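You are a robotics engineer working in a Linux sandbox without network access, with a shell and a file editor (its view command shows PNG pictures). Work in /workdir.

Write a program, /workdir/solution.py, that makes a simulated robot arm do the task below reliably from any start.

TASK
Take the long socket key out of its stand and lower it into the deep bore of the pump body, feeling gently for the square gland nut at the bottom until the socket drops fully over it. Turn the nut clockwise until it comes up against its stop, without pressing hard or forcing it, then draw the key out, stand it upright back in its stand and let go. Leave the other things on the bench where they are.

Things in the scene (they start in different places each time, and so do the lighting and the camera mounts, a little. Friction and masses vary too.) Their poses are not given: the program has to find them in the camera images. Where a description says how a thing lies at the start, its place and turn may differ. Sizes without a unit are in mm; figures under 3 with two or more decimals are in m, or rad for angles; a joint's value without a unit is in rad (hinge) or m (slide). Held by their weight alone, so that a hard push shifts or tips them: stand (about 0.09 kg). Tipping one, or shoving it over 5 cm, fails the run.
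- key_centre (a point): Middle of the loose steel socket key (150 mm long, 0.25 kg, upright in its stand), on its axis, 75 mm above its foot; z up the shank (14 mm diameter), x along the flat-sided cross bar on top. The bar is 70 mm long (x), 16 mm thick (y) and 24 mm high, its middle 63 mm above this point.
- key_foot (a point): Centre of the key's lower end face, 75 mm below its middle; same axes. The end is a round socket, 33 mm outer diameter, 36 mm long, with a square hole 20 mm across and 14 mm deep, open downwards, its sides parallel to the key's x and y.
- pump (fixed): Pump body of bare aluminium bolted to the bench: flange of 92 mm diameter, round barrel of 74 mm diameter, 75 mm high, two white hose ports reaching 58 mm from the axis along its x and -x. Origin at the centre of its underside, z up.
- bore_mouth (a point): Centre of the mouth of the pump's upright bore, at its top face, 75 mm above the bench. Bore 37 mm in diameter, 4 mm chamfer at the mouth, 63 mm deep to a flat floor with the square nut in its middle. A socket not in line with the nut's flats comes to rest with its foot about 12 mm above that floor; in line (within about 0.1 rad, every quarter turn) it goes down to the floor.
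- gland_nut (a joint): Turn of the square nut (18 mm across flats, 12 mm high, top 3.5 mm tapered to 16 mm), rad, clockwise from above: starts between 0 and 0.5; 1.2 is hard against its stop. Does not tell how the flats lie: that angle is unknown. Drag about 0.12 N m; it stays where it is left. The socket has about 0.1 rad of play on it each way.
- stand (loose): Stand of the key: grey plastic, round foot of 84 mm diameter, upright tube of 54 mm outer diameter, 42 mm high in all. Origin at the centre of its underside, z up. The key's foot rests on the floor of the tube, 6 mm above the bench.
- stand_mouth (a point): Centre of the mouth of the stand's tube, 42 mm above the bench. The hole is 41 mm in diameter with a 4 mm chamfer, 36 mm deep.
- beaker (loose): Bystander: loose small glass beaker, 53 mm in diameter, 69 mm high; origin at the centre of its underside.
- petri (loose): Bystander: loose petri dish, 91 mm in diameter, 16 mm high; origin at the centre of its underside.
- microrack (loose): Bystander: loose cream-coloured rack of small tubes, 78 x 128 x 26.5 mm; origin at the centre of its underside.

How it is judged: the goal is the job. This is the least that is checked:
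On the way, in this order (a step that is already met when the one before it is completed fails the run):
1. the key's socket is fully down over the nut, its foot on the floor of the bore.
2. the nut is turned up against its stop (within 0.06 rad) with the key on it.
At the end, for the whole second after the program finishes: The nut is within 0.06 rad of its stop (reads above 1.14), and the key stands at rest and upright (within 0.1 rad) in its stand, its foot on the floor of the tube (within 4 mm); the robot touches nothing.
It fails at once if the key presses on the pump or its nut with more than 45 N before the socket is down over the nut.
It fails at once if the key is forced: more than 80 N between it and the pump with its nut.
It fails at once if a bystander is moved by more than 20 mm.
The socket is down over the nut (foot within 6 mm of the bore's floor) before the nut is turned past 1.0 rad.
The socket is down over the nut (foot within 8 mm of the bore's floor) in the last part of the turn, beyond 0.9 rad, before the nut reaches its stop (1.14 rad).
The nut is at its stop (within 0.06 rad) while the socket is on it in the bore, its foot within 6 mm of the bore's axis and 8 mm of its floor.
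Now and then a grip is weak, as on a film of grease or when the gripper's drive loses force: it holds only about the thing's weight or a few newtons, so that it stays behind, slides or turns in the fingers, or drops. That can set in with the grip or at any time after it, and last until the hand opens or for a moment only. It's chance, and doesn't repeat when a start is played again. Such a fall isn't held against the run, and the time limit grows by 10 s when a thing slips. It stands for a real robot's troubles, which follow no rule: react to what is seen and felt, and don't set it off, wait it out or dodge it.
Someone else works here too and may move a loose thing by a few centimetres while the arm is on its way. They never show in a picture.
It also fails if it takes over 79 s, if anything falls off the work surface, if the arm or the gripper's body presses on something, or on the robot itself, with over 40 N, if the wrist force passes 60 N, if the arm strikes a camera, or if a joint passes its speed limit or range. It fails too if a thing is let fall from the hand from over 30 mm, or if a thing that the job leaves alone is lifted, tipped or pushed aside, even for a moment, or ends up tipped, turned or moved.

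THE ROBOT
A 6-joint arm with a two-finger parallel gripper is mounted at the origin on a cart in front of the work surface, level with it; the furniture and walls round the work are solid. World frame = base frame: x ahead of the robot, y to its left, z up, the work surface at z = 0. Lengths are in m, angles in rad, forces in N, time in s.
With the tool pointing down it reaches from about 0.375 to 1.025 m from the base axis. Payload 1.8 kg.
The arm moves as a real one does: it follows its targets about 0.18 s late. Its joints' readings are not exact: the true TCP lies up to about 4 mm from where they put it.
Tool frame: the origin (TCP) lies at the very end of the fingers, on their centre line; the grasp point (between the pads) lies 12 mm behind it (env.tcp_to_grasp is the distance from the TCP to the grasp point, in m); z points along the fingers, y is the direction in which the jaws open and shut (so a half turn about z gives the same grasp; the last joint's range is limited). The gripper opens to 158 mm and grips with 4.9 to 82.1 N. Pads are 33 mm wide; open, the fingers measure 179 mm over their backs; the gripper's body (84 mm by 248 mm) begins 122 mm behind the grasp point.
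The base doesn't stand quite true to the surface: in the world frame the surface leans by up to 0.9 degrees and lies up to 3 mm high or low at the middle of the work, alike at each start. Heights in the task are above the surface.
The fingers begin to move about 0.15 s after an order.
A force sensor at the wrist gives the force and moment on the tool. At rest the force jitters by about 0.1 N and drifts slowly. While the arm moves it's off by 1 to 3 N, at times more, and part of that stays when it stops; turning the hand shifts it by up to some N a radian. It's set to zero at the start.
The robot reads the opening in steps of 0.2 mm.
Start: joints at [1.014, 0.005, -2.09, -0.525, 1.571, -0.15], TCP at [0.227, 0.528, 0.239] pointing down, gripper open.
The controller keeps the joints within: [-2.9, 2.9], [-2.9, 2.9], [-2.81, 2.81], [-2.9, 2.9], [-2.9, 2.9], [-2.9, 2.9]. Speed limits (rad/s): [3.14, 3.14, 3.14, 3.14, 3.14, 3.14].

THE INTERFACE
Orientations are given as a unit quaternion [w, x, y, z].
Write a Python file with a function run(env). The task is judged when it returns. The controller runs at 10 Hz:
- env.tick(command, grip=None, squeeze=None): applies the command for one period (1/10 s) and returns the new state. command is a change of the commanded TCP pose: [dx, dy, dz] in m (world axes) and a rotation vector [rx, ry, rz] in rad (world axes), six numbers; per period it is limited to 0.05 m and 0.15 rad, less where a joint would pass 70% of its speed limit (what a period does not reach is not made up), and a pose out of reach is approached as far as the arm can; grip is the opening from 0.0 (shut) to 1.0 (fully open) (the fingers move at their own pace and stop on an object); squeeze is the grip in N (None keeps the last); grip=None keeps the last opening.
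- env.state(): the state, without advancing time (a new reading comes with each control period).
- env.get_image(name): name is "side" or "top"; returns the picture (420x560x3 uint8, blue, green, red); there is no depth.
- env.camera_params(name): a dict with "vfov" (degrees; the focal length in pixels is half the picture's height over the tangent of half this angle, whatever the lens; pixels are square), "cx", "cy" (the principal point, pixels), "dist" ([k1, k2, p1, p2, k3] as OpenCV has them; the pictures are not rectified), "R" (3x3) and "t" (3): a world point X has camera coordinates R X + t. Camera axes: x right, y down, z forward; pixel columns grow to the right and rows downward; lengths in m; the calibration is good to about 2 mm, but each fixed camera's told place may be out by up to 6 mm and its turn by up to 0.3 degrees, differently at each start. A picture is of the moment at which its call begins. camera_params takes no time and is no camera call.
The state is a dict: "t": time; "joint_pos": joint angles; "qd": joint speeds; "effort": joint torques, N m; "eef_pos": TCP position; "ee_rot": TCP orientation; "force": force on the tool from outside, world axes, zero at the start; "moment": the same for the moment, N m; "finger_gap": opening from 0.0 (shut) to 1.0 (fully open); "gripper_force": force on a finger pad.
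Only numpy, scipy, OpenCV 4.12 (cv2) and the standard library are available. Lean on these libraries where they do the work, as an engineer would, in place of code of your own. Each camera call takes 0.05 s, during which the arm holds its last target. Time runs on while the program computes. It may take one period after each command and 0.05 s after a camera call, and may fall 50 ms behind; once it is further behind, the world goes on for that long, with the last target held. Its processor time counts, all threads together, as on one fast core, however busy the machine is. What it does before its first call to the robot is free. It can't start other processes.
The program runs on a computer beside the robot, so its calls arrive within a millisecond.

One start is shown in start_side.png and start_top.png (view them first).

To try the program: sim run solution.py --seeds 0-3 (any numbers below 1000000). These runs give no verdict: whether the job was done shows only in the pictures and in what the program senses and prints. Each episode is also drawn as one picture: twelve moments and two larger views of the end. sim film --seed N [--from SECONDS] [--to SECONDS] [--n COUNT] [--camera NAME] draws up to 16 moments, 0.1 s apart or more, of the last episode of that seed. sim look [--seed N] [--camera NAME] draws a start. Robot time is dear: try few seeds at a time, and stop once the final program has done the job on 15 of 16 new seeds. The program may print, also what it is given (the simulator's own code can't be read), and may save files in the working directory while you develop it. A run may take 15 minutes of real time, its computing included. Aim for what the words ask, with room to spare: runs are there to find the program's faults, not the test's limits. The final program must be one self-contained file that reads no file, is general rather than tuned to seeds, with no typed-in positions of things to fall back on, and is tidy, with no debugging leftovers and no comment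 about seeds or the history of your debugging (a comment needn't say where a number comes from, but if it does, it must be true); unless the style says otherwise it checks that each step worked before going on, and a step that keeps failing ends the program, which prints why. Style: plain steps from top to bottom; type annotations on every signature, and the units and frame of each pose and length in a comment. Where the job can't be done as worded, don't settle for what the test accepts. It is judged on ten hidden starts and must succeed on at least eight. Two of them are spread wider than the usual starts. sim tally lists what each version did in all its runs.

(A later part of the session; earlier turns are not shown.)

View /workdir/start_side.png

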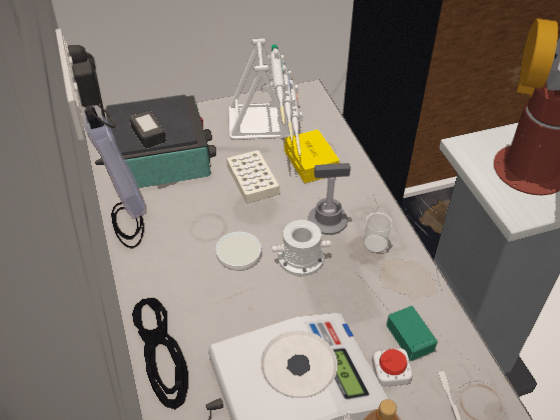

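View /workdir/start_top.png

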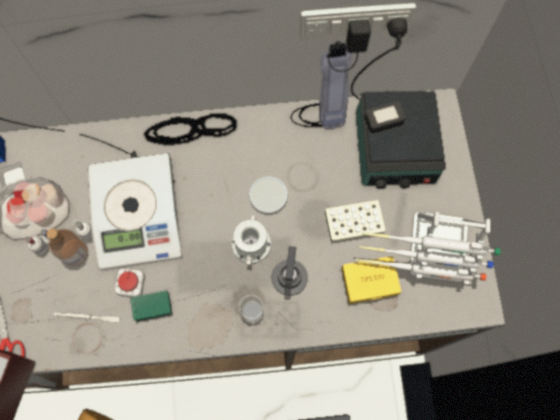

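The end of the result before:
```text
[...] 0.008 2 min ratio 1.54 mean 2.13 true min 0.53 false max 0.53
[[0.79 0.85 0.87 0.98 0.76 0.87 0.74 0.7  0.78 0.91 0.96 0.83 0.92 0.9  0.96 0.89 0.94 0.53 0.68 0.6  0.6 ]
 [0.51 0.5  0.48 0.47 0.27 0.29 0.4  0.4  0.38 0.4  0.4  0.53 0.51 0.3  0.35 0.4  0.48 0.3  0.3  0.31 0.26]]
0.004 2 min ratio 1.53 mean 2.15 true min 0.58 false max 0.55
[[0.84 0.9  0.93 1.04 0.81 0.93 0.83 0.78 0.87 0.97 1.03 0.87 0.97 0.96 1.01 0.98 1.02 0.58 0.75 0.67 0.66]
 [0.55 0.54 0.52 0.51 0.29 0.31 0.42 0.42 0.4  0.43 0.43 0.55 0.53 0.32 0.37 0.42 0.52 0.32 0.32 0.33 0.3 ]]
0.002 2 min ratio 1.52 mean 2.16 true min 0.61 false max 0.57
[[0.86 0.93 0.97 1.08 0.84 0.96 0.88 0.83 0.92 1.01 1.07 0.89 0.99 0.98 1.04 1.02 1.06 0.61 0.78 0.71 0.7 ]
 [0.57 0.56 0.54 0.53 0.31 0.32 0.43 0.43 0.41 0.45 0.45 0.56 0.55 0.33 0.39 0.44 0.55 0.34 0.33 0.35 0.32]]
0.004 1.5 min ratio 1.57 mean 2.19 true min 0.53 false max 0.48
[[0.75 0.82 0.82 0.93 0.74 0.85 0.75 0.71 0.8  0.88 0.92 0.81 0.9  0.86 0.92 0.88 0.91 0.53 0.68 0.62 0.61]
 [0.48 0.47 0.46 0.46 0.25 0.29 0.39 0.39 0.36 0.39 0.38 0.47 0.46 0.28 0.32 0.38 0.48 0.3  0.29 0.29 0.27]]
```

```bash
cd /workdir; cat > kin.py <<'E'
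import pickle,glob,numpy as np
from scipy.optimize import least_squares
from scipy.spatial.transform import Rotation as Ro
np.set_printoptions(precision=3,suppress=True,linewidth=200)
Q=[];P=[];R=[]
for f in glob.glob('data/p3*')+glob.glob('data/b_*'):
    for s in pickle.load(open(f,'rb'))['ticks'][::12]: Q.append(s['joint_pos']);P.append(s['eef_pos']);R.append(Ro.from_quat(np.roll(s['ee_rot'],-1)).as_matrix()*[1,-1,-1])
Q,P,R=map(np.array,(Q,P,R))
def fk(q,p,sg):
    h,a,b,off,l,t=p
    R1=Ro.from_euler('z',q[...,0:1]); ry=lambda x:Ro.from_euler('y',x[...,None])
    R2=R1*ry(q[...,1]); R3=R1*ry(q[...,1]-q[...,2]); R4=R1*ry(q[...,1]-q[...,2]+q[...,3])
    R5=R4*Ro.from_euler('z',sg*(q[...,4:5]-np.pi/2))*Ro.from_euler('y',-np.pi/2); R6=R5*Ro.from_euler('z',-q[...,5:6])
    j4=[0,0,h]+R2.apply([0,0,a])+R3.apply([0,0,b])+R1.apply([0,off,0])
    return j4+R4.apply([0,0,l])+R6.apply([0,0,-t]),R6,j4
for sg in (1,-1):
    r=least_squares(lambda p:(fk(Q,p,sg)[0]-P).ravel(),[.2,.5,.4,.1,.15,.35]); e=np.abs(fk(Q,r.x,sg)[1].as_matrix()-R).max(); print(sg,r.x,np.abs(r.fun).max(),e)
    if e<.01: p,S=r.x,sg
def ik(pos,rot,q):
    r=least_squares(lambda q:np.r_[fk(q,p,S)[0]-pos,(fk(q,p,S)[1]*rot.inv()).as_rotvec()*.3],q,bounds=(-np.array([2.9,2.9,2.81,2.9,2.9,2.9]),[2.9,2.9,2.81,2.9,2.9,2.9])); return r.x,np.abs(r.fun).max()
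for x in (.4,.45,.5,.6,.7):
    print('pick r',x,[[int(ik([x,0,.012],Ro.from_euler('z',np.radians(h))*Ro.from_euler('y',np.radians(a))*Ro.from_euler('z',-np.radians(h)),Q[20])[1]<1e-4) for a in (30,15,0)] for h in (0,90,135,180,-135,-90)])
    for az in (60,75,90):
      print('  place',az,*['%s %d'%(lambda o:(o[0][1:5],o[1]<1e-4))(ik([x,0,z],Ro.from_euler('z',np.radians(az))*Ro.from_euler('y',np.radians(b)),Q[20])) for b in (60,75,90) for z in (.19,)])
E
python3 kin.py
```

```text
1 [0.304 0.452 0.423 0.086 0.2   0.305] 1.3430367928890519e-11 7.433290094560618e-16
-1 [0.175 0.452 0.423 0.087 0.2   0.177] 0.007593354115448005 0.0342930071702371
Traceback (most recent call last):
  File "/workdir/kin.py", line 22, in <module>
    print('pick r',x,[[int(ik([x,0,.012],Ro.from_euler('z',np.radians(h))*Ro.from_euler('y',np.radians(a))*Ro.from_euler('z',-np.radians(h)),Q[20])[1]<1e-4) for a in (30,15,0)] for h in (0,90,135,180,-135,-90)])
                           ~~^^^^^^^^^^^^^^^^^^^^^^^^^^^^^^^^^^^^^^^^^^^^^^^^^^^^^^^^^^^^^^^^^^^^^^^^^^^^^^^^^^^^^^^^^^^^^^^^^^^^^^^^^^^^^^^^^^^^^^
  File "/workdir/kin.py", line 20, in ik
    r=least_squares(lambda q:np.r_[fk(q,p,S)[0]-pos,(fk(q,p,S)[1]*rot.inv()).as_rotvec()*.3],q,bounds=(-np.array([2.9,2.9,2.81,2.9,2.9,2.9]),[2.9,2.9,2.81,2.9,2.9,2.9])); return r.x,np.abs(r.fun).max()
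ValueError: `f0` passed has more than 1 dimension.
```

```bash
cd /workdir; python3 - <<'E'
s=open('kin.py').read()
s=s.replace("np.r_[fk(q,p,S)[0]-pos,(fk(q,p,S)[1]*rot.inv()).as_rotvec()*.3]","np.r_[np.ravel(fk(q[None],p,S)[0]-pos),(fk(q[None],p,S)[1]*rot.inv()).as_rotvec().ravel()*.3]")
open('kin.py','w').write(s)
E
python3 kin.py
```

```text
1 [0.304 0.452 0.423 0.086 0.2   0.305] 1.3430367928890519e-11 7.433290094560618e-16
-1 [0.175 0.452 0.423 0.087 0.2   0.177] 0.007593354115448005 0.0342930071702371
pick r 0.4 [[1, 1, 1], [1, 1, 1], [1, 0, 1], [0, 0, 1], [0, 0, 1], [1, 1, 1]]
  place 60 [ 0.229 -1.965  0.261  0.908] 1 [ 0.44  -1.782  0.568  0.848] 1 [ 0.668 -1.591  0.882  0.829] 1
  place 75 [ 0.128 -2.135  0.082  0.774] 1 [ 0.336 -1.955  0.431  0.689] 1 [ 0.584 -1.746  0.812  0.66 ] 1
  place 90 [ 0.019 -2.342 -0.194  0.649] 1 [ 0.209 -2.169  0.221  0.525] 1 [ 0.487 -1.918  0.737  0.48 ] 1
pick r 0.45 [[1, 1, 1], [1, 1, 1], [1, 1, 1], [0, 1, 1], [1, 1, 1], [1, 1, 1]]
  place 60 [ 0.317 -1.849  0.278  0.892] 1 [ 0.521 -1.651  0.609  0.827] 1 [ 0.749 -1.44   0.953  0.806] 1
  place 75 [ 0.215 -2.036  0.071  0.754] 1 [ 0.411 -1.846  0.449  0.66 ] 1 [ 0.656 -1.613  0.872  0.627] 1
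  place 90 [ 0.114 -2.262 -0.251  0.629] 1 [ 0.28  -2.086  0.193  0.49 ] 1 [ 0.553 -1.801  0.787  0.437] 1
pick r 0.5 [[1, 1, 1], [1, 1, 1], [1, 1, 1], [1, 1, 1], [1, 1, 1], [1, 1, 1]]
  place 60 [ 0.406 -1.724  0.305  0.879] 1 [ 0.607 -1.51   0.66   0.809] 1 [ 0.837 -1.271  1.033  0.786] 1
  place 75 [ 0.301 -1.929  0.072  0.737] 1 [ 0.488 -1.727  0.475  0.636] 1 [ 0.734 -1.468  0.94   0.6  ] 1
  place 90 [ 0.205 -2.171 -0.29   0.612] 1 [ 0.352 -1.995  0.173  0.461] 1 [ 0.622 -1.675  0.844  0.4  ] 1
pick r 0.6 [[1, 1, 1], [1, 1, 1], [1, 1, 1], [1, 1, 1], [1, 1, 1], [1, 1, 1]]
  place 60 [ 0.588 -1.441  0.39   0.857] 1 [ 0.794 -1.179  0.791  0.78 ] 1 [ 1.055 -0.846  1.241  0.753] 1
  place 75 [ 0.472 -1.688  0.109  0.711] 1 [ 0.651 -1.459  0.553  0.597] 1 [ 0.913 -1.125  1.104  0.555] 1
  place 90 [ 0.377 -1.964 -0.319  0.589] 1 [ 0.499 -1.789  0.159  0.416] 1 [ 0.777 -1.386  0.978  0.342] 1
pick r 0.7 [[1, 1, 1], [1, 1, 1], [1, 1, 1], [1, 1, 1], [1, 1, 1], [1, 1, 1]]
  place 60 [ 0.794 -1.089  0.523  0.841] 1 [ 1.041 -0.716  0.998  0.757] 1 [1.465 0.    1.641 0.713] 0
  place 75 [ 0.651 -1.402  0.188  0.692] 1 [ 0.837 -1.128  0.674  0.567] 1 [ 1.167 -0.622  1.353  0.52 ] 1
  place 90 [ 0.544 -1.721 -0.295  0.573] 1 [ 0.654 -1.546  0.18   0.385] 1 [ 0.967 -1.02   1.155  0.298] 1
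```

```bash
cd /workdir; cat > src.py <<'E'
"""Turn a pump's gland nut to its stop with a long socket key, and put the key back in its stand.

Things are found by fitting the edges of their known shapes to both pictures. The cameras' told
mounts are corrected by showing them the gripper and the held key. The work in the holes is done by feel.

Frames: a pose is a 4x4 matrix in m, in the world frame unless a comment names another.
  world  the robot's base frame, z up
  hand   the tool frame turned half a turn about its x: origin at the TCP, z up the fingers, y along the jaws
  key    origin at the centre of the foot, z up the shank, x along the bar
"""
from __future__ import annotations

from dataclasses import dataclass, replace
from typing import Any, NamedTuple, Sequence

import cv2
import numpy as np
from scipy.optimize import least_squares, minimize
from scipy.spatial.transform import Rotation

Array = np.ndarray
X, Y, Z = np.eye(3)

CAMERAS = ("side", "top")
SIDE, TOP = 0, 1
PICTURE_ROWS = 420
PERIOD = 0.1               # s
ATTEMPTS = 6
ROUND_SEEN = 0.38          # least match score for pump, stand and gripper
KEY_SEEN = 0.5             # least match score for the key

BENCH_SLOPE = np.array([-0.001, 0.0156])  # rise per m along world x and y, measured by touch
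WORK_MIDDLE = np.array([0.62, 0.0, 0.0])  # m, world: middle of the area that is searched
WORK_REACH = 0.32                         # m each way from it

FULL_OPENING = 0.158       # m
OPENING = 0.08             # m, round the bar
NARROW_OPENING = 0.04      # m, round the shank
WRIST_HEIGHT = 0.305       # m, the wrist above the TCP in the hand frame
SQUEEZE = 70.0             # N
KEY_WEIGHT = 2.45          # N
BAR_THICKNESS = 0.016      # m
BAR_HEIGHT = 0.138         # m, middle of the bar above the key's foot
BAR_GRASP = 0.116          # m, TCP above the key's foot when the bar is gripped
SHANK_GRASP = 0.088        # m, TCP above the key's foot when the shank is gripped
HOVER = 0.215              # m, TCP above the bench, clear of the standing key
CARRY = 0.100              # m, foot of the carried key above the bench, clear of everything on it
DEPTH_TOLERANCE = 0.0045   # m, between a socket on the bore's floor and one on the nut's taper

FEELING_FORCE = 7.0        # N, downwards
TURNING_FORCE = 4.0        # N, downwards
BORNE = 3.5                # N, upward force from which the key counts as resting on something
STOP_TORQUE = 0.24         # N m, twice the nut's drag


class Setback(Exception):
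    """A step did not work; the text says why."""


# ---------------------------------------------------------------- poses and shapes

def moved(pose: Array, step: Array) -> Array:
    """`pose` shifted by step[:3] (m) and turned about its own origin by step[3:] (rad), world axes."""
    result = pose.copy()
    result[:3, :3] = Rotation.from_rotvec(step[3:]).as_matrix() @ pose[:3, :3]
    result[:3, 3] += step[:3]
    return result


def step_between(start: Array, goal: Array) -> Array:
    """The step (m, rad; world axes) for which moved(start, step) is `goal`."""
    turn = Rotation.from_matrix(goal[:3, :3] @ start[:3, :3].T)
    return np.r_[goal[:3, 3] - start[:3, 3], turn.as_rotvec()]


def pose_at(place: Array, yaw: float = 0.0, lean: float = 0.0) -> Array:
    """Pose at `place` (m), its x heading `yaw` (rad, anticlockwise) and its z leaning that way by `lean` (rad)."""
    pose = np.eye(4)
    pose[:3, :3] = Rotation.from_euler("yz", [lean, yaw]).as_matrix()
    pose[:3, 3] = place
    return pose


def heading(vector: Array) -> float:
    """Direction of a world vector seen from above (rad, anticlockwise from x)."""
    return float(np.arctan2(vector[1], vector[0]))


def lean_of(pose: Array) -> float:
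    """Angle between the pose's z and the world's (rad)."""
    return float(np.arccos(np.clip(pose[2, 2], -1.0, 1.0)))


class Prism(NamedTuple):
    """Convex upright prism in a thing's own frame (m); one without height is only an outline."""
    corners: Array
    bottom: float
    top: float


def cylinder(radius: float, bottom: float, top: float) -> Prism:
    """Lengths in m, about the z of the thing's frame."""
    angles = np.linspace(0.0, 2 * np.pi, max(16, int(radius * 1200)), endpoint=False)
    return Prism(radius * np.c_[np.cos(angles), np.sin(angles)], bottom, top)


def box(length: float, width: float, bottom: float, top: float) -> Prism:
    """Lengths in m, along the x, y and z of the thing's frame."""
    return Prism(np.array([[1, 1], [-1, 1], [-1, -1], [1, -1]]) * [length / 2, width / 2], bottom, top)


Shape = Sequence[Prism]
Placed = tuple[Shape, Array]  # a shape and its world pose

# The edges that show in the pictures (m): pump and stand from the centre of their underside,
# the key in the key frame, the gripper's housing in the hand frame.
PUMP = (cylinder(0.046, 0.0, 0.009), cylinder(0.037, 0.009, 0.075), cylinder(0.0185, 0.071, 0.071))
STAND = (cylinder(0.042, 0.0, 0.003), cylinder(0.027, 0.008, 0.042), cylinder(0.0225, 0.040, 0.040))
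KEY = (cylinder(0.0165, 0.0, 0.031), cylinder(0.007, 0.031, 0.126), box(0.068, 0.0145, 0.127, 0.149))
HOUSING = (box(0.049, 0.248, 0.151, 0.247), box(0.047, 0.238, 0.247, 0.247))

# World poses of the hand (m, rad) in which both cameras see the housing well.
SHOW_POSES = (pose_at(np.array([0.55, 0.25, 0.2]), 0.45), pose_at(np.array([0.55, 0.02, 0.2]), 0.3))


# ---------------------------------------------------------------- matching shapes to pictures

@dataclass(frozen=True)
class Camera:
    """A world point p (m) has the camera coordinates rotation @ (p - eye)."""
    rotation: Array
    eye: Array           # m, world
    focal: float         # pixels
    centre: list[float]  # pixels
    lens: list[float]    # OpenCV's k1, k2, p1, p2, k3

    @staticmethod
    def from_params(params: dict[str, Any]) -> Camera:
        rotation = np.asarray(params["R"])
        focal = float(PICTURE_ROWS / 2 / np.tan(np.radians(params["vfov"]) / 2))
        return Camera(rotation, -rotation.T @ params["t"], focal,
                      [float(params["cx"]), float(params["cy"])], [float(k) for k in params["dist"]])

    def project(self, x: Array, y: Array, z: Array) -> tuple[Array, Array]:
        """Columns and rows of camera coordinates (m); unlike cv2.projectPoints it computes no Jacobian."""
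        k1, k2, p1, p2, k3 = self.lens
        u, v = x / z, y / z
        r2 = u * u + v * v
        scale = self.focal * (1 + r2 * (k1 + r2 * (k2 + r2 * k3)) + 2 * p1 * v + 2 * p2 * u)
        return u * scale + self.focal * p2 * r2 + self.centre[0], v * scale + self.focal * p1 * r2 + self.centre[1]

    def pixels(self, points: Array) -> Array:
        """Pixels (2 or n x 2) of world points (m, 3 or n x 3)."""
        return np.stack(self.project(*(self.rotation @ (points - self.eye).T)), axis=-1)

    def corrected(self, step: Array) -> Camera:
        """This camera shifted by step[:3] (m) and turned by step[3:] (rad), world axes."""
        return replace(self, eye=self.eye + step[:3],
                       rotation=self.rotation @ Rotation.from_rotvec(-step[3:]).as_matrix())


class View:
    """A camera's picture, ready for matching."""

    def __init__(self, camera: Camera, picture: Array) -> None:
        self.camera = camera
        self.light = cv2.GaussianBlur(np.log(picture + 30.0), (0, 0), 0.6)
        gx, gy = (cv2.Scharr(self.light, -1, dx, 1 - dx, scale=1 / 32) for dx in (1, 0))
        mean = np.full((1, 3), 1 / 3, np.float32)
        xx, xy, yy = (cv2.transform(product, mean) for product in (gx * gx, gx * gy, gy * gy))
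        contrast = cv2.GaussianBlur(np.sqrt(xx + yy), (0, 0), 1.5) + 0.004
        # The structure tensor over the local contrast, so that edges in shadow count as much as any.
        self.edges = cv2.merge([part / contrast ** 2 for part in (xx, xy, yy)])

    def changed_at(self, points: Array, earlier: View) -> Array:
        """Which world points (m) lie on or next to pixels that differ from an earlier view's."""
        change = (self.light - earlier.light).mean(axis=2)
        mask = cv2.dilate((np.abs(change - np.median(change)) > 0.08).astype(np.uint8), np.ones((3, 3)))
        pixels = self.camera.pixels(points).astype(np.float32)
        return cv2.remap(mask, pixels[None], None, cv2.INTER_NEAREST)[0] > 0


def prism_edges(prism: Prism, eye: Array) -> tuple[Array, Array]:
    """Points (m) and directions along the edges that face `eye` (m), all in the prism's frame."""
    here, ahead = prism.corners, np.roll(prism.corners, -1, axis=0)
    along, sight = ahead - here, eye[:2] - here
    facing = sight[:, 0] * along[:, 1] > sight[:, 1] * along[:, 0]
    beside = np.roll(facing, 1)
    lines = [(here, prism.top, ahead, prism.top, facing | (eye[2] > prism.top))]
    if prism.top > prism.bottom:
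        lines.append((here, prism.bottom, ahead, prism.bottom, facing | (eye[2] < prism.bottom)))
        lines.append((here, prism.bottom, here, prism.top, facing | beside if len(here) == 4 else facing ^ beside))
    starts = np.vstack([np.insert(start[seen], 2, z, axis=1) for start, z, _, _, seen in lines])
    spans = np.vstack([np.insert(end[seen], 2, z, axis=1) for _, _, end, z, seen in lines]) - starts
    lengths = np.linalg.norm(spans, axis=1)
    counts = np.maximum(1, np.round(lengths / 0.005)).astype(int)
    line = np.repeat(np.arange(len(counts)), counts)
    shares = (np.arange(len(line)) - (np.cumsum(counts) - counts)[line] + 0.5) / counts[line]
    return starts[line] + shares[:, None] * spans[line], (spans / lengths[:, None])[line]


def hidden(points: Array, eye: Array, thing: Placed) -> Array:
    """Which world points (m) the thing hides from `eye` (m, world)."""
    shape, pose = thing
    start = (points - pose[:3, 3]) @ pose[:3, :3]
    ray = (eye - points) @ pose[:3, :3]
    ray /= np.linalg.norm(ray, axis=1, keepdims=True)
    result = np.zeros(len(points), bool)
    for prism in (prism for prism in shape if prism.top > prism.bottom):
        along = np.roll(prism.corners, -1, axis=0) - prism.corners
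        normals = np.vstack([np.c_[along[:, 1], -along[:, 0], np.zeros(len(along))], Z, -Z])
        limits = np.r_[(normals[:-2, :2] * prism.corners).sum(axis=1), prism.top, -prism.bottom]
        rate = ray @ normals.T + 1e-12
        crossing = (limits - start @ normals.T) / rate
        enters = np.where(rate < 0, crossing, 0.0).max(axis=1)
        leaves = np.where(rate > 0, crossing, np.inf).min(axis=1)
        result |= leaves > np.maximum(enters + 0.001, 0.007)  # the lip of a hole still shows
    return result


class Outline:
    """The edges that a thing shows in one view, ready to be tried at poses near its own."""

    def __init__(self, view: View, thing: Placed, others: Sequence[Placed] = (), stride: int = 1) -> None:
        shape, pose = thing
        eye = view.camera.eye
        parts = [prism_edges(prism, (eye - pose[:3, 3]) @ pose[:3, :3]) for prism in shape]
        local, directions = (np.vstack(part)[::stride] for part in zip(*parts))
        points = local @ pose[:3, :3].T + pose[:3, 3]
        seen = ~np.any([hidden(points, eye, other) for other in (thing, *others)], axis=0)
        tangent = view.camera.pixels(points + 0.001 * directions @ pose[:3, :3].T) - view.camera.pixels(points)
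        length = np.linalg.norm(tangent, axis=1)
        tx, ty = (tangent / length[:, None])[seen].T.astype(np.float32)
        self.view = view
        self.local = local[seen]  # m, the thing's frame
        self.weights = (length[seen] / max(length[seen].sum(), 0.25 * length.sum())).astype(np.float32)
        self.across = (ty * ty, -2 * tx * ty, tx * tx)

    def match(self, pose: Array, shifts: Array) -> Array:
        """How well the picture's edges lie on the outline at the world `pose` plus each of `shifts` (m, world)."""
        if len(self.local) == 0:
            return np.zeros(len(shifts))
        camera = self.view.camera
        points = (camera.rotation @ (self.local @ pose[:3, :3].T + pose[:3, 3] - camera.eye).T).astype(np.float32)
        blend = cv2.INTER_CUBIC if len(shifts) == 1 else cv2.INTER_LINEAR
        scores = []
        for batch in np.array_split((camera.rotation @ shifts.T).astype(np.float32), 1 + len(shifts) // 300, axis=1):
            columns, rows = camera.project(*(points[:, None, :] + batch[:, :, None]))
            xx, xy, yy = cv2.split(cv2.remap(self.view.edges, columns, rows, blend))
            across = xx * self.across[0] + xy * self.across[1] + yy * self.across[2]
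            scores.append((np.sqrt(np.abs(across)) - np.sqrt(np.abs(xx + yy - across))) @ self.weights)
        return np.concatenate(scores)


class Fit(NamedTuple):
    score: float  # about 0 by chance, about 1 for a clean match
    pose: Array   # world


def best(fits: Sequence[Fit]) -> Fit:
    return max(fits, key=lambda fit: fit.score)


def grid(first: Array, second: Array, reach: float, pitch: float) -> Array:
    """Shifts (m, world) on a square grid along two unit vectors, `reach` (m) each way."""
    steps = np.arange(-round(reach / pitch), round(reach / pitch) + 1) * pitch
    return (steps[:, None, None] * first + steps[None, :, None] * second).reshape(-1, 3)


def search(views: Sequence[View], shape: Shape, pose: Array, shifts: Array, others: Sequence[Placed] = ()) -> Fit:
    """The best match of the world `pose` plus one of `shifts` (m, world)."""
    scores = np.mean([Outline(view, (shape, pose), others).match(pose, shifts) for view in views], axis=0)
    return Fit(float(scores.max()), moved(pose, np.r_[shifts[scores.argmax()], 0, 0, 0]))


def refine(views: Sequence[View], shape: Shape, pose: Array, slides: Sequence[Array],
           turns: Sequence[Array] = (), others: Sequence[Placed] = ()) -> Fit:
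    """The best match near the world `pose`, which may slide along and turn about the given world unit vectors."""
    outlines = [Outline(view, (shape, pose), others) for view in views]
    basis = np.array([np.r_[0.001 * v, 0, 0, 0] for v in slides] + [np.r_[0, 0, 0, 0.02 * v] for v in turns])

    def mismatch(amounts: Array) -> float:
        trial = moved(pose, amounts @ basis)
        return -float(np.mean([outline.match(trial, np.zeros((1, 3))) for outline in outlines]))

    simplex = np.vstack([np.zeros(len(basis)), np.eye(len(basis))])
    result = minimize(mismatch, simplex[0], method="Nelder-Mead",
                      options={"initial_simplex": simplex, "xatol": 0.1, "fatol": 0.002, "maxfev": 40 * len(basis)})
    return Fit(-float(result.fun), moved(pose, result.x @ basis))


def fit_sliding(view: View, shape: Shape, pose: Array, slides: Sequence[Array], reach: float,
                others: Sequence[Placed] = ()) -> Fit:
    """The best match within `reach` (m) of the world `pose` along two world unit vectors."""
    rough = search([view], shape, pose, grid(*slides, reach, 0.002), others)
    return refine([view], shape, rough.pose, slides, others=others)


# ---------------------------------------------------------------- correcting the cameras

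class Sighting(NamedTuple):
    """Where one camera sees a point of a thing."""
    camera: int
    pixel: Array
    score: float


def sight(views: Sequence[View], shape: Shape, pose: Array, height: float) -> list[Sighting]:
    """Each camera's pixel of the point `height` (m) up the axis of a thing expected near the world `pose`."""
    fits = [fit_sliding(view, shape, pose, view.camera.rotation[:2], 0.02) for view in views]
    return [Sighting(index, view.camera.pixels((fit.pose @ [0, 0, height, 1])[:3]), fit.score)
            for index, (view, fit) in enumerate(zip(views, fits)) if fit.score > ROUND_SEEN]


class Landmark(NamedTuple):
    """A round thing on the bench, as first seen."""
    place: Array   # m, world: roughly, the centre of its underside
    height: float  # m above that, of the sighted point
    sightings: list[Sighting]


def find_landmark(views: Sequence[View], name: str, shape: Shape, height: float) -> Landmark:
    """Search the bench for a round thing, allowing for cameras that disagree by some mm."""
    shifts, middle = grid(X, Y, WORK_REACH, 0.004), pose_at(WORK_MIDDLE)
    side = round(len(shifts) ** 0.5)
    maps = [Outline(view, (shape, middle), stride=3).match(middle, shifts).reshape(side, side) for view in views]
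    scores = cv2.blur(sum(cv2.dilate(scores, np.ones((5, 5))) for scores in maps), (3, 3)).ravel()
    candidates = []
    for _ in range(4):
        shift = shifts[scores.argmax()]
        scores[np.linalg.norm(shifts - shift, axis=1) < 0.03] = -np.inf
        place = WORK_MIDDLE + shift
        candidates.append(Landmark(place, height, sight(views, shape, pose_at(place), height)))
    found = max(candidates, key=lambda candidate: sum(seen.score for seen in candidate.sightings))
    dbg(None, name, [[round(s.score, 2) for s in c.sightings] for c in candidates])  #DBG
    if len(found.sightings) < len(views):
        raise Setback(f"the {name} is not to be seen")
    return found


def adjust(cameras: Sequence[Camera], marks: Sequence[tuple[Array, Sighting]],
           landmarks: Sequence[Landmark]) -> tuple[list[Camera], Array]:
    """Bundle adjustment: the true cameras and the landmarks' places (m, world), as the arm measures them.

    `marks` are known world points (m), each with a sighting. The unknowns are in units of their expected size:
    six for each camera's mount, one for the bench's height and two for each landmark.
    """
    def unpack(values: Array) -> tuple[list[Camera], Array]:
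        steps = 0.003 * values[:12].reshape(2, 6)  # m and rad
        flat = 0.003 * values[13:].reshape(-1, 2) + [landmark.place[:2] for landmark in landmarks]
        heights = 0.004 * values[12] + (flat - WORK_MIDDLE[:2]) @ BENCH_SLOPE
        return [camera.corrected(step) for camera, step in zip(cameras, steps)], np.c_[flat, heights]

    def residuals(values: Array) -> Array:
        trial, places = unpack(values)
        pairs = [*marks, *((place + landmark.height * Z, seen)
                           for place, landmark in zip(places, landmarks) for seen in landmark.sightings)]
        misses = [(trial[seen.camera].pixels(point) - seen.pixel) / 0.4 for point, seen in pairs]
        return np.r_[np.ravel(misses), values[:13]]

    return unpack(least_squares(residuals, np.zeros(13 + 2 * len(landmarks)), loss="soft_l1", f_scale=2).x)


# ---------------------------------------------------------------- the robot

class Robot:
    """The arm, its gripper, its force sensor and the two cameras."""

    def __init__(self, env: Any) -> None:
        self.env = env
        self.state = env.state()
        self.target = self.hand          # commanded world pose of the hand
        self.home = self.hand            # world pose of the hand at the start, where it hides nothing
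        self.held: Array | None = None   # pose of the key in the hand frame, None with an empty hand
        self.slipped = False             # whether the grip has been weak since the fingers shut
        self.zero = np.zeros(6)          # N and N m, world axes
        self.cameras = [Camera.from_params(env.camera_params(name)) for name in CAMERAS]

    @property
    def hand(self) -> Array:
        """Measured world pose of the hand."""
        pose = pose_at(self.state["eef_pos"])
        pose[:3, :3] = Rotation.from_quat(np.roll(self.state["ee_rot"], -1)).as_matrix() * [1, -1, -1]
        return pose

    @property
    def key(self) -> Array:
        """World pose of the held key."""
        return self.hand @ self.held

    @property
    def gap(self) -> float:
        """Distance between the pads (m)."""
        return self.state["finger_gap"] * FULL_OPENING

    @property
    def firm(self) -> bool:
        """Whether the pads press on the key at full force and lie flat on it."""
        return self.state["gripper_force"] > 0.88 * SQUEEZE and self.gap < BAR_THICKNESS + 0.0015

    @property
    def wrench(self) -> Array:
        """Force (N) and moment (N m) on the tool since the last tare, world axes."""
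        return np.r_[self.state["force"], self.state["moment"]] - self.zero

    @property
    def body(self) -> Placed:
        """The gripper, as something that may be in a camera's way."""
        finger = box(0.033, 0.0105, 0.0, 0.151)
        fingers = [finger._replace(corners=finger.corners + [0, side * (self.gap + 0.0105) / 2]) for side in (1, -1)]
        return (*HOUSING, *fingers), self.hand

    def send(self, target: Array, opening: float | None = None) -> None:
        """One period towards the hand's world pose `target`, with the fingers at `opening` (m)."""
        grip = None if opening is None else opening / FULL_OPENING
        self.state = self.env.tick(step_between(self.target, target), grip=grip, squeeze=SQUEEZE)
        self.target = target
        if self.held is not None:
            self.slipped = self.slipped or not self.firm
            if self.gap < BAR_THICKNESS / 2:
                self.held = None
                raise Setback("the key is gone from the fingers")

    def wait(self, seconds: float, opening: float | None = None) -> None:
        for _ in range(round(seconds / PERIOD)):
            self.send(self.target, opening)

    def tare(self) -> None:
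        """Zero the force sensor as it reads with the key hanging free; the hand must touch nothing else."""
        readings = []
        for _ in range(2):
            self.wait(PERIOD)
            readings.append(self.wrench)
        self.zero = self.zero + np.mean(readings, axis=0)
        if self.held is None:
            self.zero[2] -= KEY_WEIGHT

    def move(self, goal: Array, settle: float = 0.4, opening: float | None = None) -> None:
        """Smooth, straight move of the hand through free air to a world pose, then rest for `settle` (s)."""
        start, step = self.target, step_between(self.target, goal)
        distance, angle = np.linalg.norm(step[:3]), np.linalg.norm(step[3:])
        periods = int(max(distance / 0.25, 2.5 * np.sqrt(distance), angle / 0.9) / PERIOD) + 1
        before = self.wrench[:3]
        for share in np.linspace(0, 1, periods + 1)[1:]:
            self.send(moved(start, step * share ** 2 * (3 - 2 * share)), opening)
            if np.linalg.norm(self.wrench[:3] - before) > max(12.0, 1.5 * np.linalg.norm(before)):
                self.send(moved(self.target, np.clip(step_between(self.target, self.hand), -0.028, 0.028)))
                raise Setback("the hand met something on its way")
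        self.wait(settle)

    def move_key(self, goal: Array, settle: float = 0.4) -> None:
        """As move, with `goal` the world pose of the held key."""
        self.move(goal @ np.linalg.inv(self.held), settle)

    def comply(self, rise: float, turn: float = 0.0) -> None:
        """One period of raising the key (m/s) and turning it anticlockwise (rad/s), giving way to side forces."""
        push = self.wrench[:2]
        give = 0.0006 * push * max(0.0, 1 - 1.5 / (np.linalg.norm(push) + 1e-9))  # m/s, world
        key = moved(self.target @ self.held, PERIOD * np.r_[give, rise, 0.0, 0.0, turn])
        self.send(key @ np.linalg.inv(self.held))

    def press(self, force: float, speed: float, turn: float = 0.0) -> None:
        """As comply, sinking at `speed` (m/s) until the key touches, then pressing down with `force` (N)."""
        push = self.wrench[2]
        self.comply(-speed if push < force / 3 else 0.0004 * (push - force), turn)

    def look(self, index: int) -> View:
        pictures = [self.env.get_image(CAMERAS[index]) for _ in range(2)]
        return View(self.cameras[index], np.mean(pictures, axis=0, dtype=np.float32))

    def shown_at(self, place: Array) -> Array:
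        """Upright world pose at `place` (m), turned so that the side camera sees past the gripper's housing."""
        return pose_at(place, heading(self.cameras[SIDE].eye - place) - 0.8)


# ---------------------------------------------------------------- the things

@dataclass
class Holder:
    """An upright hole for the key: the pump's bore or the stand's tube."""
    name: str
    shape: Shape
    place: Array  # m, world: centre of the underside
    mouth: float  # m above the underside
    rest: float   # m above the underside: the highest at which a key that has gone in may come to rest
    floor: float  # m above the underside

    @property
    def placed(self) -> Placed:
        return self.shape, pose_at(self.place)

    def at(self, height: float) -> Array:
        """World point (m) on the axis, `height` (m) above the underside."""
        return self.place + height * Z

    def height_of(self, pose: Array) -> float:
        """Height (m) of a world pose above the underside."""
        return float(pose[2, 3] - self.place[2])

    def distance_to(self, pose: Array) -> float:
        """Distance (m) of a world pose from the axis."""
        return float(np.linalg.norm(pose[:2, 3] - self.place[:2]))

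    def contains(self, key: Array) -> bool:
        """Whether the foot of a key (world pose) is well inside the hole."""
        return self.distance_to(key) < 0.012 and self.height_of(key) < self.mouth - 0.012


@dataclass
class Job:
    """What is known of the things and of the work done."""
    pump: Holder
    stand: Holder
    first_views: Sequence[View]
    turned: float = 0.0  # rad, clockwise, with the socket on the nut
    tight: bool = False

    def holder_near(self, pose: Array) -> Holder:
        """The holder nearest to a world pose."""
        return min(self.pump, self.stand, key=lambda holder: holder.distance_to(pose))

    def finished_with(self, key: Array) -> bool:
        """Whether all is done, with the key let go at this world pose."""
        return self.tight and self.stand.contains(key) and lean_of(key) < 0.06


# ---------------------------------------------------------------- looking

def survey(robot: Robot) -> Job:
    """Find pump and stand, then show the gripper to the cameras to correct their told mounts."""
    views = [robot.look(SIDE), robot.look(TOP)]
    landmarks = [find_landmark(views, "pump", PUMP, 0.05), find_landmark(views, "stand", STAND, 0.02)]
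    marks = []
    for pose in SHOW_POSES:
        robot.move(pose, settle=0.6, opening=OPENING)
        robot.target = robot.hand  # at the start the arm is a few mm from its commanded pose
        middle = (robot.hand @ [0, 0, 0.2, 1])[:3]
        marks += [(middle, seen) for seen in sight([robot.look(SIDE), robot.look(TOP)], HOUSING, robot.hand, 0.2)]
    if {seen.camera for _, seen in marks} != {SIDE, TOP}:
        raise Setback("a camera does not see the gripper")
    robot.cameras, (pump, stand) = adjust(robot.cameras, marks, landmarks)
    dbg(robot, 'survey', len(marks), pump * 1e3, stand * 1e3)  #DBG
    return Job(Holder("bore", PUMP, pump, mouth=0.075, rest=0.024, floor=0.012),
               Holder("stand", STAND, stand, mouth=0.042, rest=0.006, floor=0.006), views)


def follow_stand(job: Job, view: View, others: Sequence[Placed]) -> float:
    """Find the stand again, as someone may have moved it; returns how far it has gone (m)."""
    fit = fit_sliding(view, *job.stand.placed, [X, Y], 0.08, [job.pump.placed, *others])
    dbg(None, 'stand', fit.score, (fit.pose[:2, 3] - job.stand.place[:2]) * 1e3)  #DBG
    if fit.score < ROUND_SEEN:
        raise Setback("the stand is not to be seen")
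    shift = fit.pose[:2, 3] - job.stand.place[:2]
    job.stand.place = job.stand.place + np.r_[shift, shift @ BENCH_SLOPE]
    return float(np.linalg.norm(shift))


def fit_key_in(holder: Holder, views: Sequence[View], others: Sequence[Placed]) -> Fit:
    """The key standing upright at the bottom of a holder, at any turn."""
    shifts = grid(X, Y, 0.006 if holder.shape is STAND else 0.003, 0.0015)
    rough = best([search(views, KEY, pose_at(holder.at(height), yaw), shifts, others)
                  for height in {holder.floor, holder.rest} for yaw in np.arange(-9, 9) * np.pi / 18])
    return refine(views, KEY, rough.pose, [X, Y], [Z], others)


def fit_fallen_key(job: Job, views: Sequence[View]) -> Fit:
    """The key wherever it may have come to rest after a fall, the likelier ways first."""
    others = [job.pump.placed, job.stand.placed]
    middle = (job.pump.place + job.stand.place) / 2
    spread = grid(X, Y, 0.3, 0.004)

    def anywhere(poses: Sequence[Array]) -> list[Fit]:
        """Each world pose, slid about the bench wherever both pictures have changed at its bar."""
        fits = []
        for pose in poses:
            bars = (pose @ [0, 0, BAR_HEIGHT, 1])[:3] + spread
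            for view, first in zip(views, job.first_views):
                bars = bars[view.changed_at(bars, first)] if len(bars) else bars
        return fits

    return Fit(0.0, np.eye(4))


def find_key(robot: Robot, job: Job, holder: Holder) -> Array:
    """World pose of the free key: in the holder where it is expected, or else wherever it is."""
    robot.move(robot.shown_at(holder.at(HOVER)))
    view = robot.look(SIDE)
    if holder is job.stand:
        follow_stand(job, view, [robot.body])
    fit = fit_key_in(holder, [view], [robot.body, job.pump.placed, job.stand.placed])
    dbg(robot, 'key', holder.name, fit.score, (fit.pose[:3, 3] - holder.place) * 1e3, heading(fit.pose[:, 0]))  #DBG
    if fit.score > KEY_SEEN and holder.distance_to(fit.pose) < 0.009:
        return fit.pose

    robot.move(robot.home, settle=0.3)
    views = [robot.look(SIDE), robot.look(TOP)]
    follow_stand(job, views[SIDE], [])
    fit = fit_fallen_key(job, views)
    dbg(robot, 'fallen', fit.score, fit.pose[:3, 3] * 1e3, lean_of(fit.pose), heading(fit.pose[:, 2]))  #DBG
    if fit.score < KEY_SEEN:
        raise Setback("the key is not to be seen")
    return fit.pose


def tie_view_to_key(robot: Robot, job: Job) -> None:
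    """Shift cameras and holders so that the key, just drawn from its stand, is seen where the arm holds it."""
    key = robot.key
    fit = fit_sliding(robot.look(SIDE), KEY, key, [X, Y], 0.008, [robot.body, job.pump.placed, job.stand.placed])
    dbg(robot, 'tie', fit.score, (fit.pose - key)[:2, 3] * 1e3)  #DBG
    if fit.score > KEY_SEEN:
        step = step_between(fit.pose, key)
        robot.cameras = [camera.corrected(step) for camera in robot.cameras]
        for holder in (job.pump, job.stand):
            holder.place = holder.place + step[:3]


def follow_held_key(robot: Robot, job: Job, view: View) -> None:
    """Note where the key now hangs in the hand, if it has slid or swung between the pads."""
    hand, key = robot.hand, robot.key
    along, jaws, up = hand[:3, :3].T
    others = [robot.body, job.pump.placed, job.stand.placed]
    bar = pose_at(BAR_HEIGHT * Z)
    swung = [moved(key @ bar, np.r_[0, 0, 0, angle * jaws]) @ np.linalg.inv(bar) for angle in np.arange(-6, 7) * 0.04]
    rough = best([search([view], KEY, pose, grid(along, up, 0.03, 0.002), others) for pose in swung])
    far, near = (refine([view], KEY, start, [along, up], [jaws], others) for start in (rough.pose, key))
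    fit = far if far.score > 1.15 * near.score else near
    dbg(robot, 'hold', far.score, near.score, robot.slipped, step_between(robot.held, np.linalg.inv(hand) @ fit.pose)[[0, 2, 4]] * 1e3)  #DBG
    if fit.score > KEY_SEEN and (robot.slipped or np.linalg.norm(fit.pose[:3, 3] - key[:3, 3]) > 0.005):
        robot.held, robot.slipped = np.linalg.inv(hand) @ fit.pose, True


# ---------------------------------------------------------------- the steps

def shut_on(robot: Robot, key: Array) -> None:
    """Shut the fingers on the key at this world pose; the pads bring it to the middle between them."""
    robot.tare()
    robot.wait(0.7, opening=0.0)
    place = (np.linalg.inv(robot.hand) @ key)[:3, 3]
    robot.held = np.linalg.inv(robot.hand) @ key
    robot.held[1, 3] = 0.0
    robot.slipped = False
    if not robot.firm or robot.gap < BAR_THICKNESS - 0.004:
        robot.held = None
        raise Setback("the grip on the key is not firm")


def take_key(robot: Robot, job: Job, key: Array) -> None:
    """Grip the bar of the key that stands at this world pose."""
    robot.move(key @ pose_at(0.19 * Z), settle=0.0)
    robot.move(key @ pose_at(BAR_GRASP * Z))
    if job.stand.contains(key) and follow_stand(job, robot.look(SIDE), [robot.body, (KEY, key)]) > 0.005:
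        raise Setback("the stand was moved as the hand came down")
    shut_on(robot, key)


def lift_key(robot: Robot, job: Job) -> None:
    """Draw the key straight up until its foot is clear of everything on the bench."""
    holder = job.holder_near(robot.key)
    speed = 0.0  # m/s
    while holder.height_of(robot.target @ robot.held) < holder.mouth:
        speed = min(speed + 0.004, 0.05)
        robot.comply(speed)
        if robot.wrench[2] < -15.0:
            raise Setback(f"the key sticks in the {holder.name}")
        if holder.contains(robot.key) and not robot.firm:
            raise Setback("the grip is too weak to draw the key out")
    key = robot.target @ robot.held
    robot.move_key(pose_at(np.r_[key[:2, 3], holder.at(CARRY)[2]], heading(key[:, 0])), settle=0.0)


def aim_key(robot: Robot, job: Job, holder: Holder) -> None:
    """Bring the key upright to just above the holder's mouth."""
    for _ in range(ATTEMPTS):
        robot.move_key(robot.shown_at(holder.at(CARRY)))
        view = robot.look(SIDE)
        follow_held_key(robot, job, view)
        if holder is job.stand:
            follow_stand(job, view, [robot.body, (KEY, robot.key)])
        if holder.distance_to(robot.key) < 0.004:
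            break
    robot.tare()
    robot.move_key(robot.shown_at(holder.at(holder.mouth + 0.012)), settle=0.0)


def lower_key(robot: Robot, holder: Holder) -> None:
    """Lower the key until it is borne at the bottom of the hole, slowly wherever it is likely to touch."""
    stalled = 0.0  # s
    while stalled < 2.0:
        lead = holder.height_of(robot.target @ robot.held)  # m
        careful = holder.mouth - 0.005 < lead < holder.mouth + 0.003 or lead < holder.rest + 0.003
        robot.press(FEELING_FORCE, 0.006 if careful else 0.015)
        if robot.wrench[2] > BORNE and holder.height_of(robot.key) < holder.rest + 0.012:
            dbg(robot, 'in', holder.name, (robot.key[:3, 3] - holder.place) * 1e3)  #DBG
            return
        if lead < holder.floor - 0.010:
            raise Setback(f"the fingers slide down the key in the {holder.name}")
        stalled += PERIOD * (robot.wrench[2] > FEELING_FORCE / 3)
    raise Setback(f"the key does not go into the {holder.name}")


def carry_key(robot: Robot, job: Job, holder: Holder) -> None:
    """Take the held key from where it is and lower it into a holder."""
    if not holder.contains(robot.key):
        from_stand = job.stand.contains(robot.key)
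        lift_key(robot, job)
        if from_stand and not robot.slipped:
            robot.move_key(robot.shown_at((robot.target @ robot.held)[:3, 3]), settle=0.3)
            tie_view_to_key(robot, job)
        if not robot.firm:
            raise Setback("the grip is too weak to carry the key")
        aim_key(robot, job, holder)
    lower_key(robot, holder)


def socket_depth(robot: Robot, job: Job) -> float:
    """Height (m) of the key's foot above the bore's floor; raises if a slip has made that uncertain."""
    above = job.pump.height_of(robot.key) - job.pump.floor
    if robot.slipped or above < -DEPTH_TOLERANCE:
        raise Setback("the key has slipped in the fingers")
    return above


def feel_for_nut(robot: Robot, job: Job) -> None:
    """Turn the lightly pressed socket anticlockwise until it drops over the nut to the bore's floor."""
    direction, catches, swept = 1.0, 0, 0.0  # anticlockwise is 1; swept in rad
    for _ in range(150):
        borne = robot.wrench[2] > BORNE
        if socket_depth(robot, job) < DEPTH_TOLERANCE and borne:
            dbg(robot, 'seated', (robot.key[:3, 3] - job.pump.place) * 1e3, swept, catches)  #DBG
            return
        if swept > 2.0 or catches > 3:
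            break
        if -direction * robot.wrench[5] > 0.1:  # the socket drags the nut before it is down: ease off
            direction, catches = -direction, catches + 1
        turn = 0.3 * direction * borne  # rad/s
        robot.press(FEELING_FORCE, 0.006, turn)
        swept += abs(turn) * PERIOD
    raise Setback("the socket does not drop over the nut")


def turn_nut(robot: Robot, job: Job) -> None:
    """Turn the nut clockwise until it meets its stop, then take the strain off the socket."""
    for _ in range(150):
        rate = 0.3 if job.turned < 0.4 else 0.12  # rad/s; slowly from where the stop may come
        robot.press(TURNING_FORCE, 0.003, -rate)
        job.turned += rate * PERIOD
        if socket_depth(robot, job) > DEPTH_TOLERANCE:
            raise Setback("the socket has left the bore's floor")
        if robot.wrench[5] > STOP_TORQUE:
            robot.wait(0.3)
            if robot.wrench[5] > STOP_TORQUE:
                break
    else:
        raise Setback("the nut meets no stop")
    dbg(robot, 'stop', job.turned, robot.wrench, (robot.key[:3, 3] - job.pump.place) * 1e3)  #DBG
    job.tight = job.turned > 0.45
    for _ in range(4):
        robot.press(TURNING_FORCE, 0.003, 0.2)
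    if not job.tight:
        raise Setback("the nut jams short of its stop")


def check_key_in_stand(robot: Robot, job: Job) -> None:
    """Raises unless the side camera shows the stand round the foot of the held key."""
    follow_stand(job, robot.look(SIDE), [robot.body, (KEY, robot.key)])
    if not job.stand.contains(robot.key):
        raise Setback("the stand was moved from under the key")


def let_go(robot: Robot, opening: float = OPENING) -> None:
    """Stop pressing, open the fingers to `opening` (m) and draw the hand back clear of the key."""
    robot.held = None
    robot.send(moved(robot.target, np.clip(step_between(robot.target, robot.hand), -0.028, 0.028)))
    robot.wait(0.4, opening)
    robot.move(robot.target @ pose_at(0.07 * Z), settle=0.0)


def free_hand(robot: Robot, job: Job) -> Holder:
    """After a setback: leave a held key in the nearest holder, open the hand, and return that holder."""
    holder = job.holder_near(robot.hand if robot.held is None else robot.key)
    if robot.held is not None:
        if not holder.contains(robot.key):
            lift_key(robot, job)
            aim_key(robot, job, holder)
        if holder.height_of(robot.key) > holder.rest + 0.005:
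            lower_key(robot, holder)
    let_go(robot)
    return holder


def run(env: Any) -> None:
    robot, job = Robot(env), None
    for _ in range(ATTEMPTS):
        try:
            if job is None:
                job = survey(robot)
                key = find_key(robot, job, job.stand)
            else:
                key = find_key(robot, job, free_hand(robot, job))
            if not job.finished_with(key):
                take_key(robot, job, key)
                if not job.tight:
                    carry_key(robot, job, job.pump)
                    feel_for_nut(robot, job)
                    turn_nut(robot, job)
                carry_key(robot, job, job.stand)
                check_key_in_stand(robot, job)
                let_go(robot)
                if not job.finished_with(find_key(robot, job, job.stand)):
                    raise Setback("the key does not stand upright in its stand")
        except Setback as setback:
            print(f"{robot.state['t']:.1f} s: {setback}")
        else:
            print("Done: the nut is at its stop and the key is back in its stand.")
            return
    print(f"Giving up after {ATTEMPTS} setbacks.")
E
cat > build.sh <<'E'
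cat src.py dbg.py > draft.py
grep -v '#DBG' src.py > solution.py
E
cat > inject.py <<'E'


# ---- development only: open the fingers once, mid-transit, to see how a dropped key lands
_run0 = run
def run(env):
    S={'n':0,'open':0,'done':False,'x':None,'leg':0,'low':True}
    class P:
        tcp_to_grasp=env.tcp_to_grasp
        def tick(s,c,grip=None,squeeze=None):
            st=env.state()
            if S['x'] is None: S['x']=int(env.get_image('top').sum())
            high=st['gripper_force']>50 and st['eef_pos'][2]>.195
            if high and np.hypot(c[0],c[1])>.004: S['n']+=1
            if not S['done'] and S['n']>=DROP_AT+S['x']%DROP_SPREAD:
                S['done']=True; S['open']=2; print('DROP',st['t'])
            if S['open']>0: S['open']-=1; grip=.13 if S['open'] else 0.0
            return env.tick(c,grip=grip,squeeze=squeeze)
        def state(s): return env.state()
        def camera_params(s,n): return env.camera_params(n)
        def get_image(s,n): return env.get_image(n)
    _run0(P())
E
sh build.sh; ./go.sh draft.py 4 c;  ./go.sh draft.py 6 c; (sed 's/^ATTEMPTS = 6/ATTEMPTS = 2/' draft.py; echo 'DROP_AT=1;DROP_SPREAD=5'; cat inject.py) > drop.py; ./go.sh drop.py 9-14 d
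```

```text
seed 4: ran (42.24 s, 0.24 s of it while the program computed)
  peaks (forces smoothed over 0.04 s; joint_speed as a share of its limit): {'wrist_N': 10.25, 'joint_speed': 0.35}
  printed:
          pump [[0.98, 0.77], [0.38, 0.54], [0.51], []]
          stand [[0.99, 0.87], [0.48, 0.52], [0.53, 0.45], [0.38, 0.47]]
      4.9 survey 4 [617.46 -28.33  -2.  ] [547.34 178.29   1.29]
          stand 0.93 [-0.17 -0.13]
      6.5 key stand 0.95 [-0.46 -2.35  6.  ] -0.26
          stand 1.0 [-0.16 -0.  ]
     12.3 tie 0.89 [-1.18 -0.63]
     14.0 hold 0.91 0.93 False [-2.59 -1.09 23.43]
     21.0 in bore [ 0.17 -1.18 18.58]
     22.3 seated [ 0.27 -1.09 12.22] 0.06 1
     29.1 stop 1.03 [-2.26  1.62  6.73  0.4   0.97  0.5 ] [-0.83 -2.56 12.05]
     33.4 hold 0.95 0.95 False [-1.65  0.05 27.6 ]
          stand 1.02 [-0.89 -0.27]
     38.7 in stand [ 0.76 -0.17  6.11]
          stand 0.97 [0. 0.]
          stand 0.9 [0.31 0.31]
     40.8 key stand 0.98 [ 0.38 -0.88  6.  ] 0.31
    Done: the nut is at its stop and the key is back in its stand.
seed 4 drawn, picture: /workdir/pics/film_30_4.png
1 run

seed 6: ran (53.74 s, 0.24 s of it while the program computed)
  peaks (forces smoothed over 0.04 s; joint_speed as a share of its limit): {'wrist_N': 14.28, 'joint_speed': 0.39}
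  printed:
          pump [[0.77, 0.69], [0.39, 0.52], [0.42], []]
          stand [[0.95, 0.71], [0.52, 0.57], [0.45], [0.48, 0.48]]
      4.9 survey 4 [533.74 -29.96  -4.  ] [589.99 101.36  -2.01]
          stand 0.91 [ 0.38 -0.02]
      6.3 key stand 0.97 [-1.14 -3.37  6.  ] -0.55
          stand 0.92 [0.06 0.19]
    11.5 s: the grip is too weak to carry the key
     13.1 hold 0.67 0.69 True [-1.96  3.35 19.  ]
          stand 1.0 [-0.36 -0.25]
     18.0 in stand [ 0.58 -0.47  9.8 ]
          stand 0.91 [0.22 0.05]
     20.0 key stand 0.96 [-0.39 -4.91  6.  ] 0.4
          stand 0.96 [ 0.1  -0.62]
     24.9 tie 0.69 [ 0.01 -1.92]
     26.4 hold 0.94 0.94 False [-1.91  0.24 13.32]
     32.4 in bore [ 0.44 -0.63 23.83]
     35.0 seated [-0.12 -1.07 12.24] 0.21 0
     40.9 stop 0.92 [-3.18  0.84 11.83  0.36  1.32  0.47] [-2.05 -2.43 12.1 ]
     44.9 hold 0.74 0.74 False [-1.14 -0.12 12.4 ]
          stand 0.99 [-0.18  0.59]
     50.2 in stand [ 0.75 -0.47  6.05]
          stand 0.97 [ 0.06 -0.09]
          stand 0.91 [0.48 0.15]
     52.3 key stand 0.91 [ 1.01 -0.55  6.  ] 0.4
    Done: the nut is at its stop and the key is back in its stand.
seed 6 drawn, picture: /workdir/pics/film_31_6.png
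1 run

seed 9: ran (19.55 s, 0.2 s of it while the program computed)
  peaks (forces smoothed over 0.04 s; joint_speed as a share of its limit): {'wrist_N': 6.42, 'joint_speed': 0.36}
  printed:
          pump [[0.85, 0.64], [0.38, 0.56], [0.46], []]
          stand [[0.98, 0.78], [0.51, 0.52], [0.39, 0.44], [0.47, 0.45]]
      4.9 survey 4 [556.75 214.64   0.87] [660.32  56.61  -1.7 ]
          stand 0.96 [0.51 0.55]
      6.4 key stand 1.07 [-0.14 -2.99  6.  ] -0.17
          stand 1.0 [0. 0.]
     12.4 tie 0.81 [-1.5  -0.89]
    DROP 12.9
    13.3 s: the key is gone from the fingers
     15.7 key bore 0.16 [-0.66  4.53 24.  ] -1.21
          stand 0.86 [ 17.36 -33.14]
     18.1 fallen 0.0 [0. 0. 0.] 0.0 0.0
    18.1 s: the key is not to be seen
    Giving up after 2 setbacks.
seed 10: ran (18.3 s, 0.15 s of it while the program computed)
  peaks (forces smoothed over 0.04 s; joint_speed as a share of its limit): {'wrist_N': 5.54, 'joint_speed': 0.25}
  printed:
          pump [[0.8, 0.69], [0.41, 0.58], [0.48], []]
          stand [[0.81, 0.6], [0.46, 0.53], [0.4, 0.57], [0.47]]
      4.9 survey 4 [537.4   -5.6   -1.95] [498.78 111.65  -0.08]
          stand 0.75 [-0.02  0.53]
      6.4 key stand 0.97 [-0.63 -3.53  6.  ] 0.29
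          stand 0.77 [ 0.1  -1.24]
     11.3 tie 0.83 [-0.23  1.22]
    DROP 11.6
    12.0 s: the key is gone from the fingers
          stand 0.81 [-8.72 25.93]
     14.4 key stand 0.18 [1.79 4.71 6.  ] -0.06
          stand 1.07 [1.41 1.75]
     16.8 fallen 0.0 [0. 0. 0.] 0.0 0.0
    16.8 s: the key is not to be seen
    Giving up after 2 setbacks.
seed 11: ran (19.2 s, 0.15 s of it while the program computed)
  peaks (forces smoothed over 0.04 s; joint_speed as a share of its limit): {'wrist_N': 6.87, 'joint_speed': 0.29}
  printed:
          pump [[0.8, 0.77], [0.57], [0.45], []]
          stand [[0.72, 0.75], [0.51, 0.51], [0.48], [0.46]]
      4.9 survey 4 [ 600.57 -113.05   -5.75] [534.61 153.71  -1.52]
          stand 0.73 [0.39 0.24]
      6.5 key stand 0.87 [-0.84 -2.79  6.  ] -0.06
          stand 0.82 [0.11 0.04]
     11.9 tie 0.67 [ 0.71 -1.18]
    DROP 12.3
    12.7 s: the key is gone from the fingers
          stand 0.87 [  1.12 -26.48]
     15.3 key stand 0.17 [-3.36  7.27  6.  ] -1.59
          stand 0.87 [-0.15 -0.31]
     17.7 fallen 0.0 [0. 0. 0.] 0.0 0.0
    17.7 s: the key is not to be seen
    Giving up after 2 setbacks.
seed 12: ran (19.7 s, 0.15 s of it while the program computed)
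  peaks (forces smoothed over 0.04 s; joint_speed as a share of its limit): {'wrist_N': 5.12, 'joint_speed': 0.38}
  printed:
          pump [[1.04, 0.77], [0.41, 0.55], [0.54], []]
          stand [[1.03, 0.83], [0.55, 0.6], [0.44, 0.56], [0.39, 0.48]]
      4.9 survey 4 [442.64 191.78   2.17] [557.5  107.35   0.73]
          stand 1.04 [ 0.1  -0.88]
      6.3 key stand 1.16 [-0.88 -1.89  6.  ] -0.58
          stand 1.08 [-0.1   0.12]
     12.9 tie 0.96 [-0.94 -0.73]
    DROP 13.4
    13.8 s: the key is gone from the fingers
     16.2 key bore 0.27 [-4.66  2.82 12.  ] -1.55
          stand 0.96 [ 39.65 -31.44]
     18.2 fallen 0.0 [0. 0. 0.] 0.0 0.0
    18.2 s: the key is not to be seen
    Giving up after 2 setbacks.
seed 13: ran (20.86 s, 0.11 s of it while the program computed)
  peaks (forces smoothed over 0.04 s; joint_speed as a share of its limit): {'wrist_N': 4.24, 'joint_speed': 0.38}
  printed:
          pump [[0.96, 0.77], [0.39, 0.55], [0.57], []]
          stand [[0.93, 0.74], [0.5, 0.48], [0.44], [0.57]]
      4.9 survey 4 [415.28 151.28  -0.15] [456.65  33.07  -2.03]
          stand 0.92 [-0.2  -0.67]
      6.3 key stand 1.02 [-0.28 -1.89  6.  ] -0.67
          stand 0.88 [ 0.08 -0.85]
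    9.6 s: the grip on the key is not firm
          stand 0.92 [-0.13  1.02]
     12.3 key stand 1.02 [-0.44 -2.4   6.  ] -0.66
          stand 0.87 [ 0.14 -0.95]
     18.9 tie 0.99 [-1.19 -0.21]
    DROP 19.1583
    19.6 s: the key is gone from the fingers
    Giving up after 2 setbacks.
seed 14: ran (18.72 s, 0.07 s of it while the program computed)
  peaks (forces smoothed over 0.04 s; joint_speed as a share of its limit): {'wrist_N': 5.43, 'joint_speed': 0.22}
  printed:
          pump [[0.87, 0.86], [0.62], [0.49], []]
          stand [[0.85, 0.77], [0.48, 0.48], [0.41, 0.6], [0.45]]
      4.8 survey 4 [477.84 112.49  -0.67] [627.75  77.7   -1.36]
          stand 0.75 [0.24 0.15]
      6.2 key stand 0.9 [-0.78 -2.34  6.  ] 0.24
          stand 0.83 [-0.43 -0.35]
     11.3 tie 0.88 [-0.31 -0.87]
    DROP 11.525
    11.9 s: the key is gone from the fingers
          stand 0.85 [ 3.21 -2.26]
     14.3 key stand 0.23 [2.37 6.44 6.  ] -0.18
          stand 0.9 [-0.39  0.41]
     17.2 fallen 0.0 [0. 0. 0.] 0.0 0.0
    17.2 s: the key is not to be seen
    Giving up after 2 setbacks.
seed 9 drawn, picture: /workdir/pics/film_37_9.png
seed 10 drawn, picture: /workdir/pics/film_37_10.png
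seed 11 drawn, picture: /workdir/pics/film_37_11.png
seed 12 drawn, picture: /workdir/pics/film_37_12.png
seed 13 drawn, picture: /workdir/pics/film_37_13.png
seed 14 drawn, picture: /workdir/pics/film_37_14.png
6 run
```

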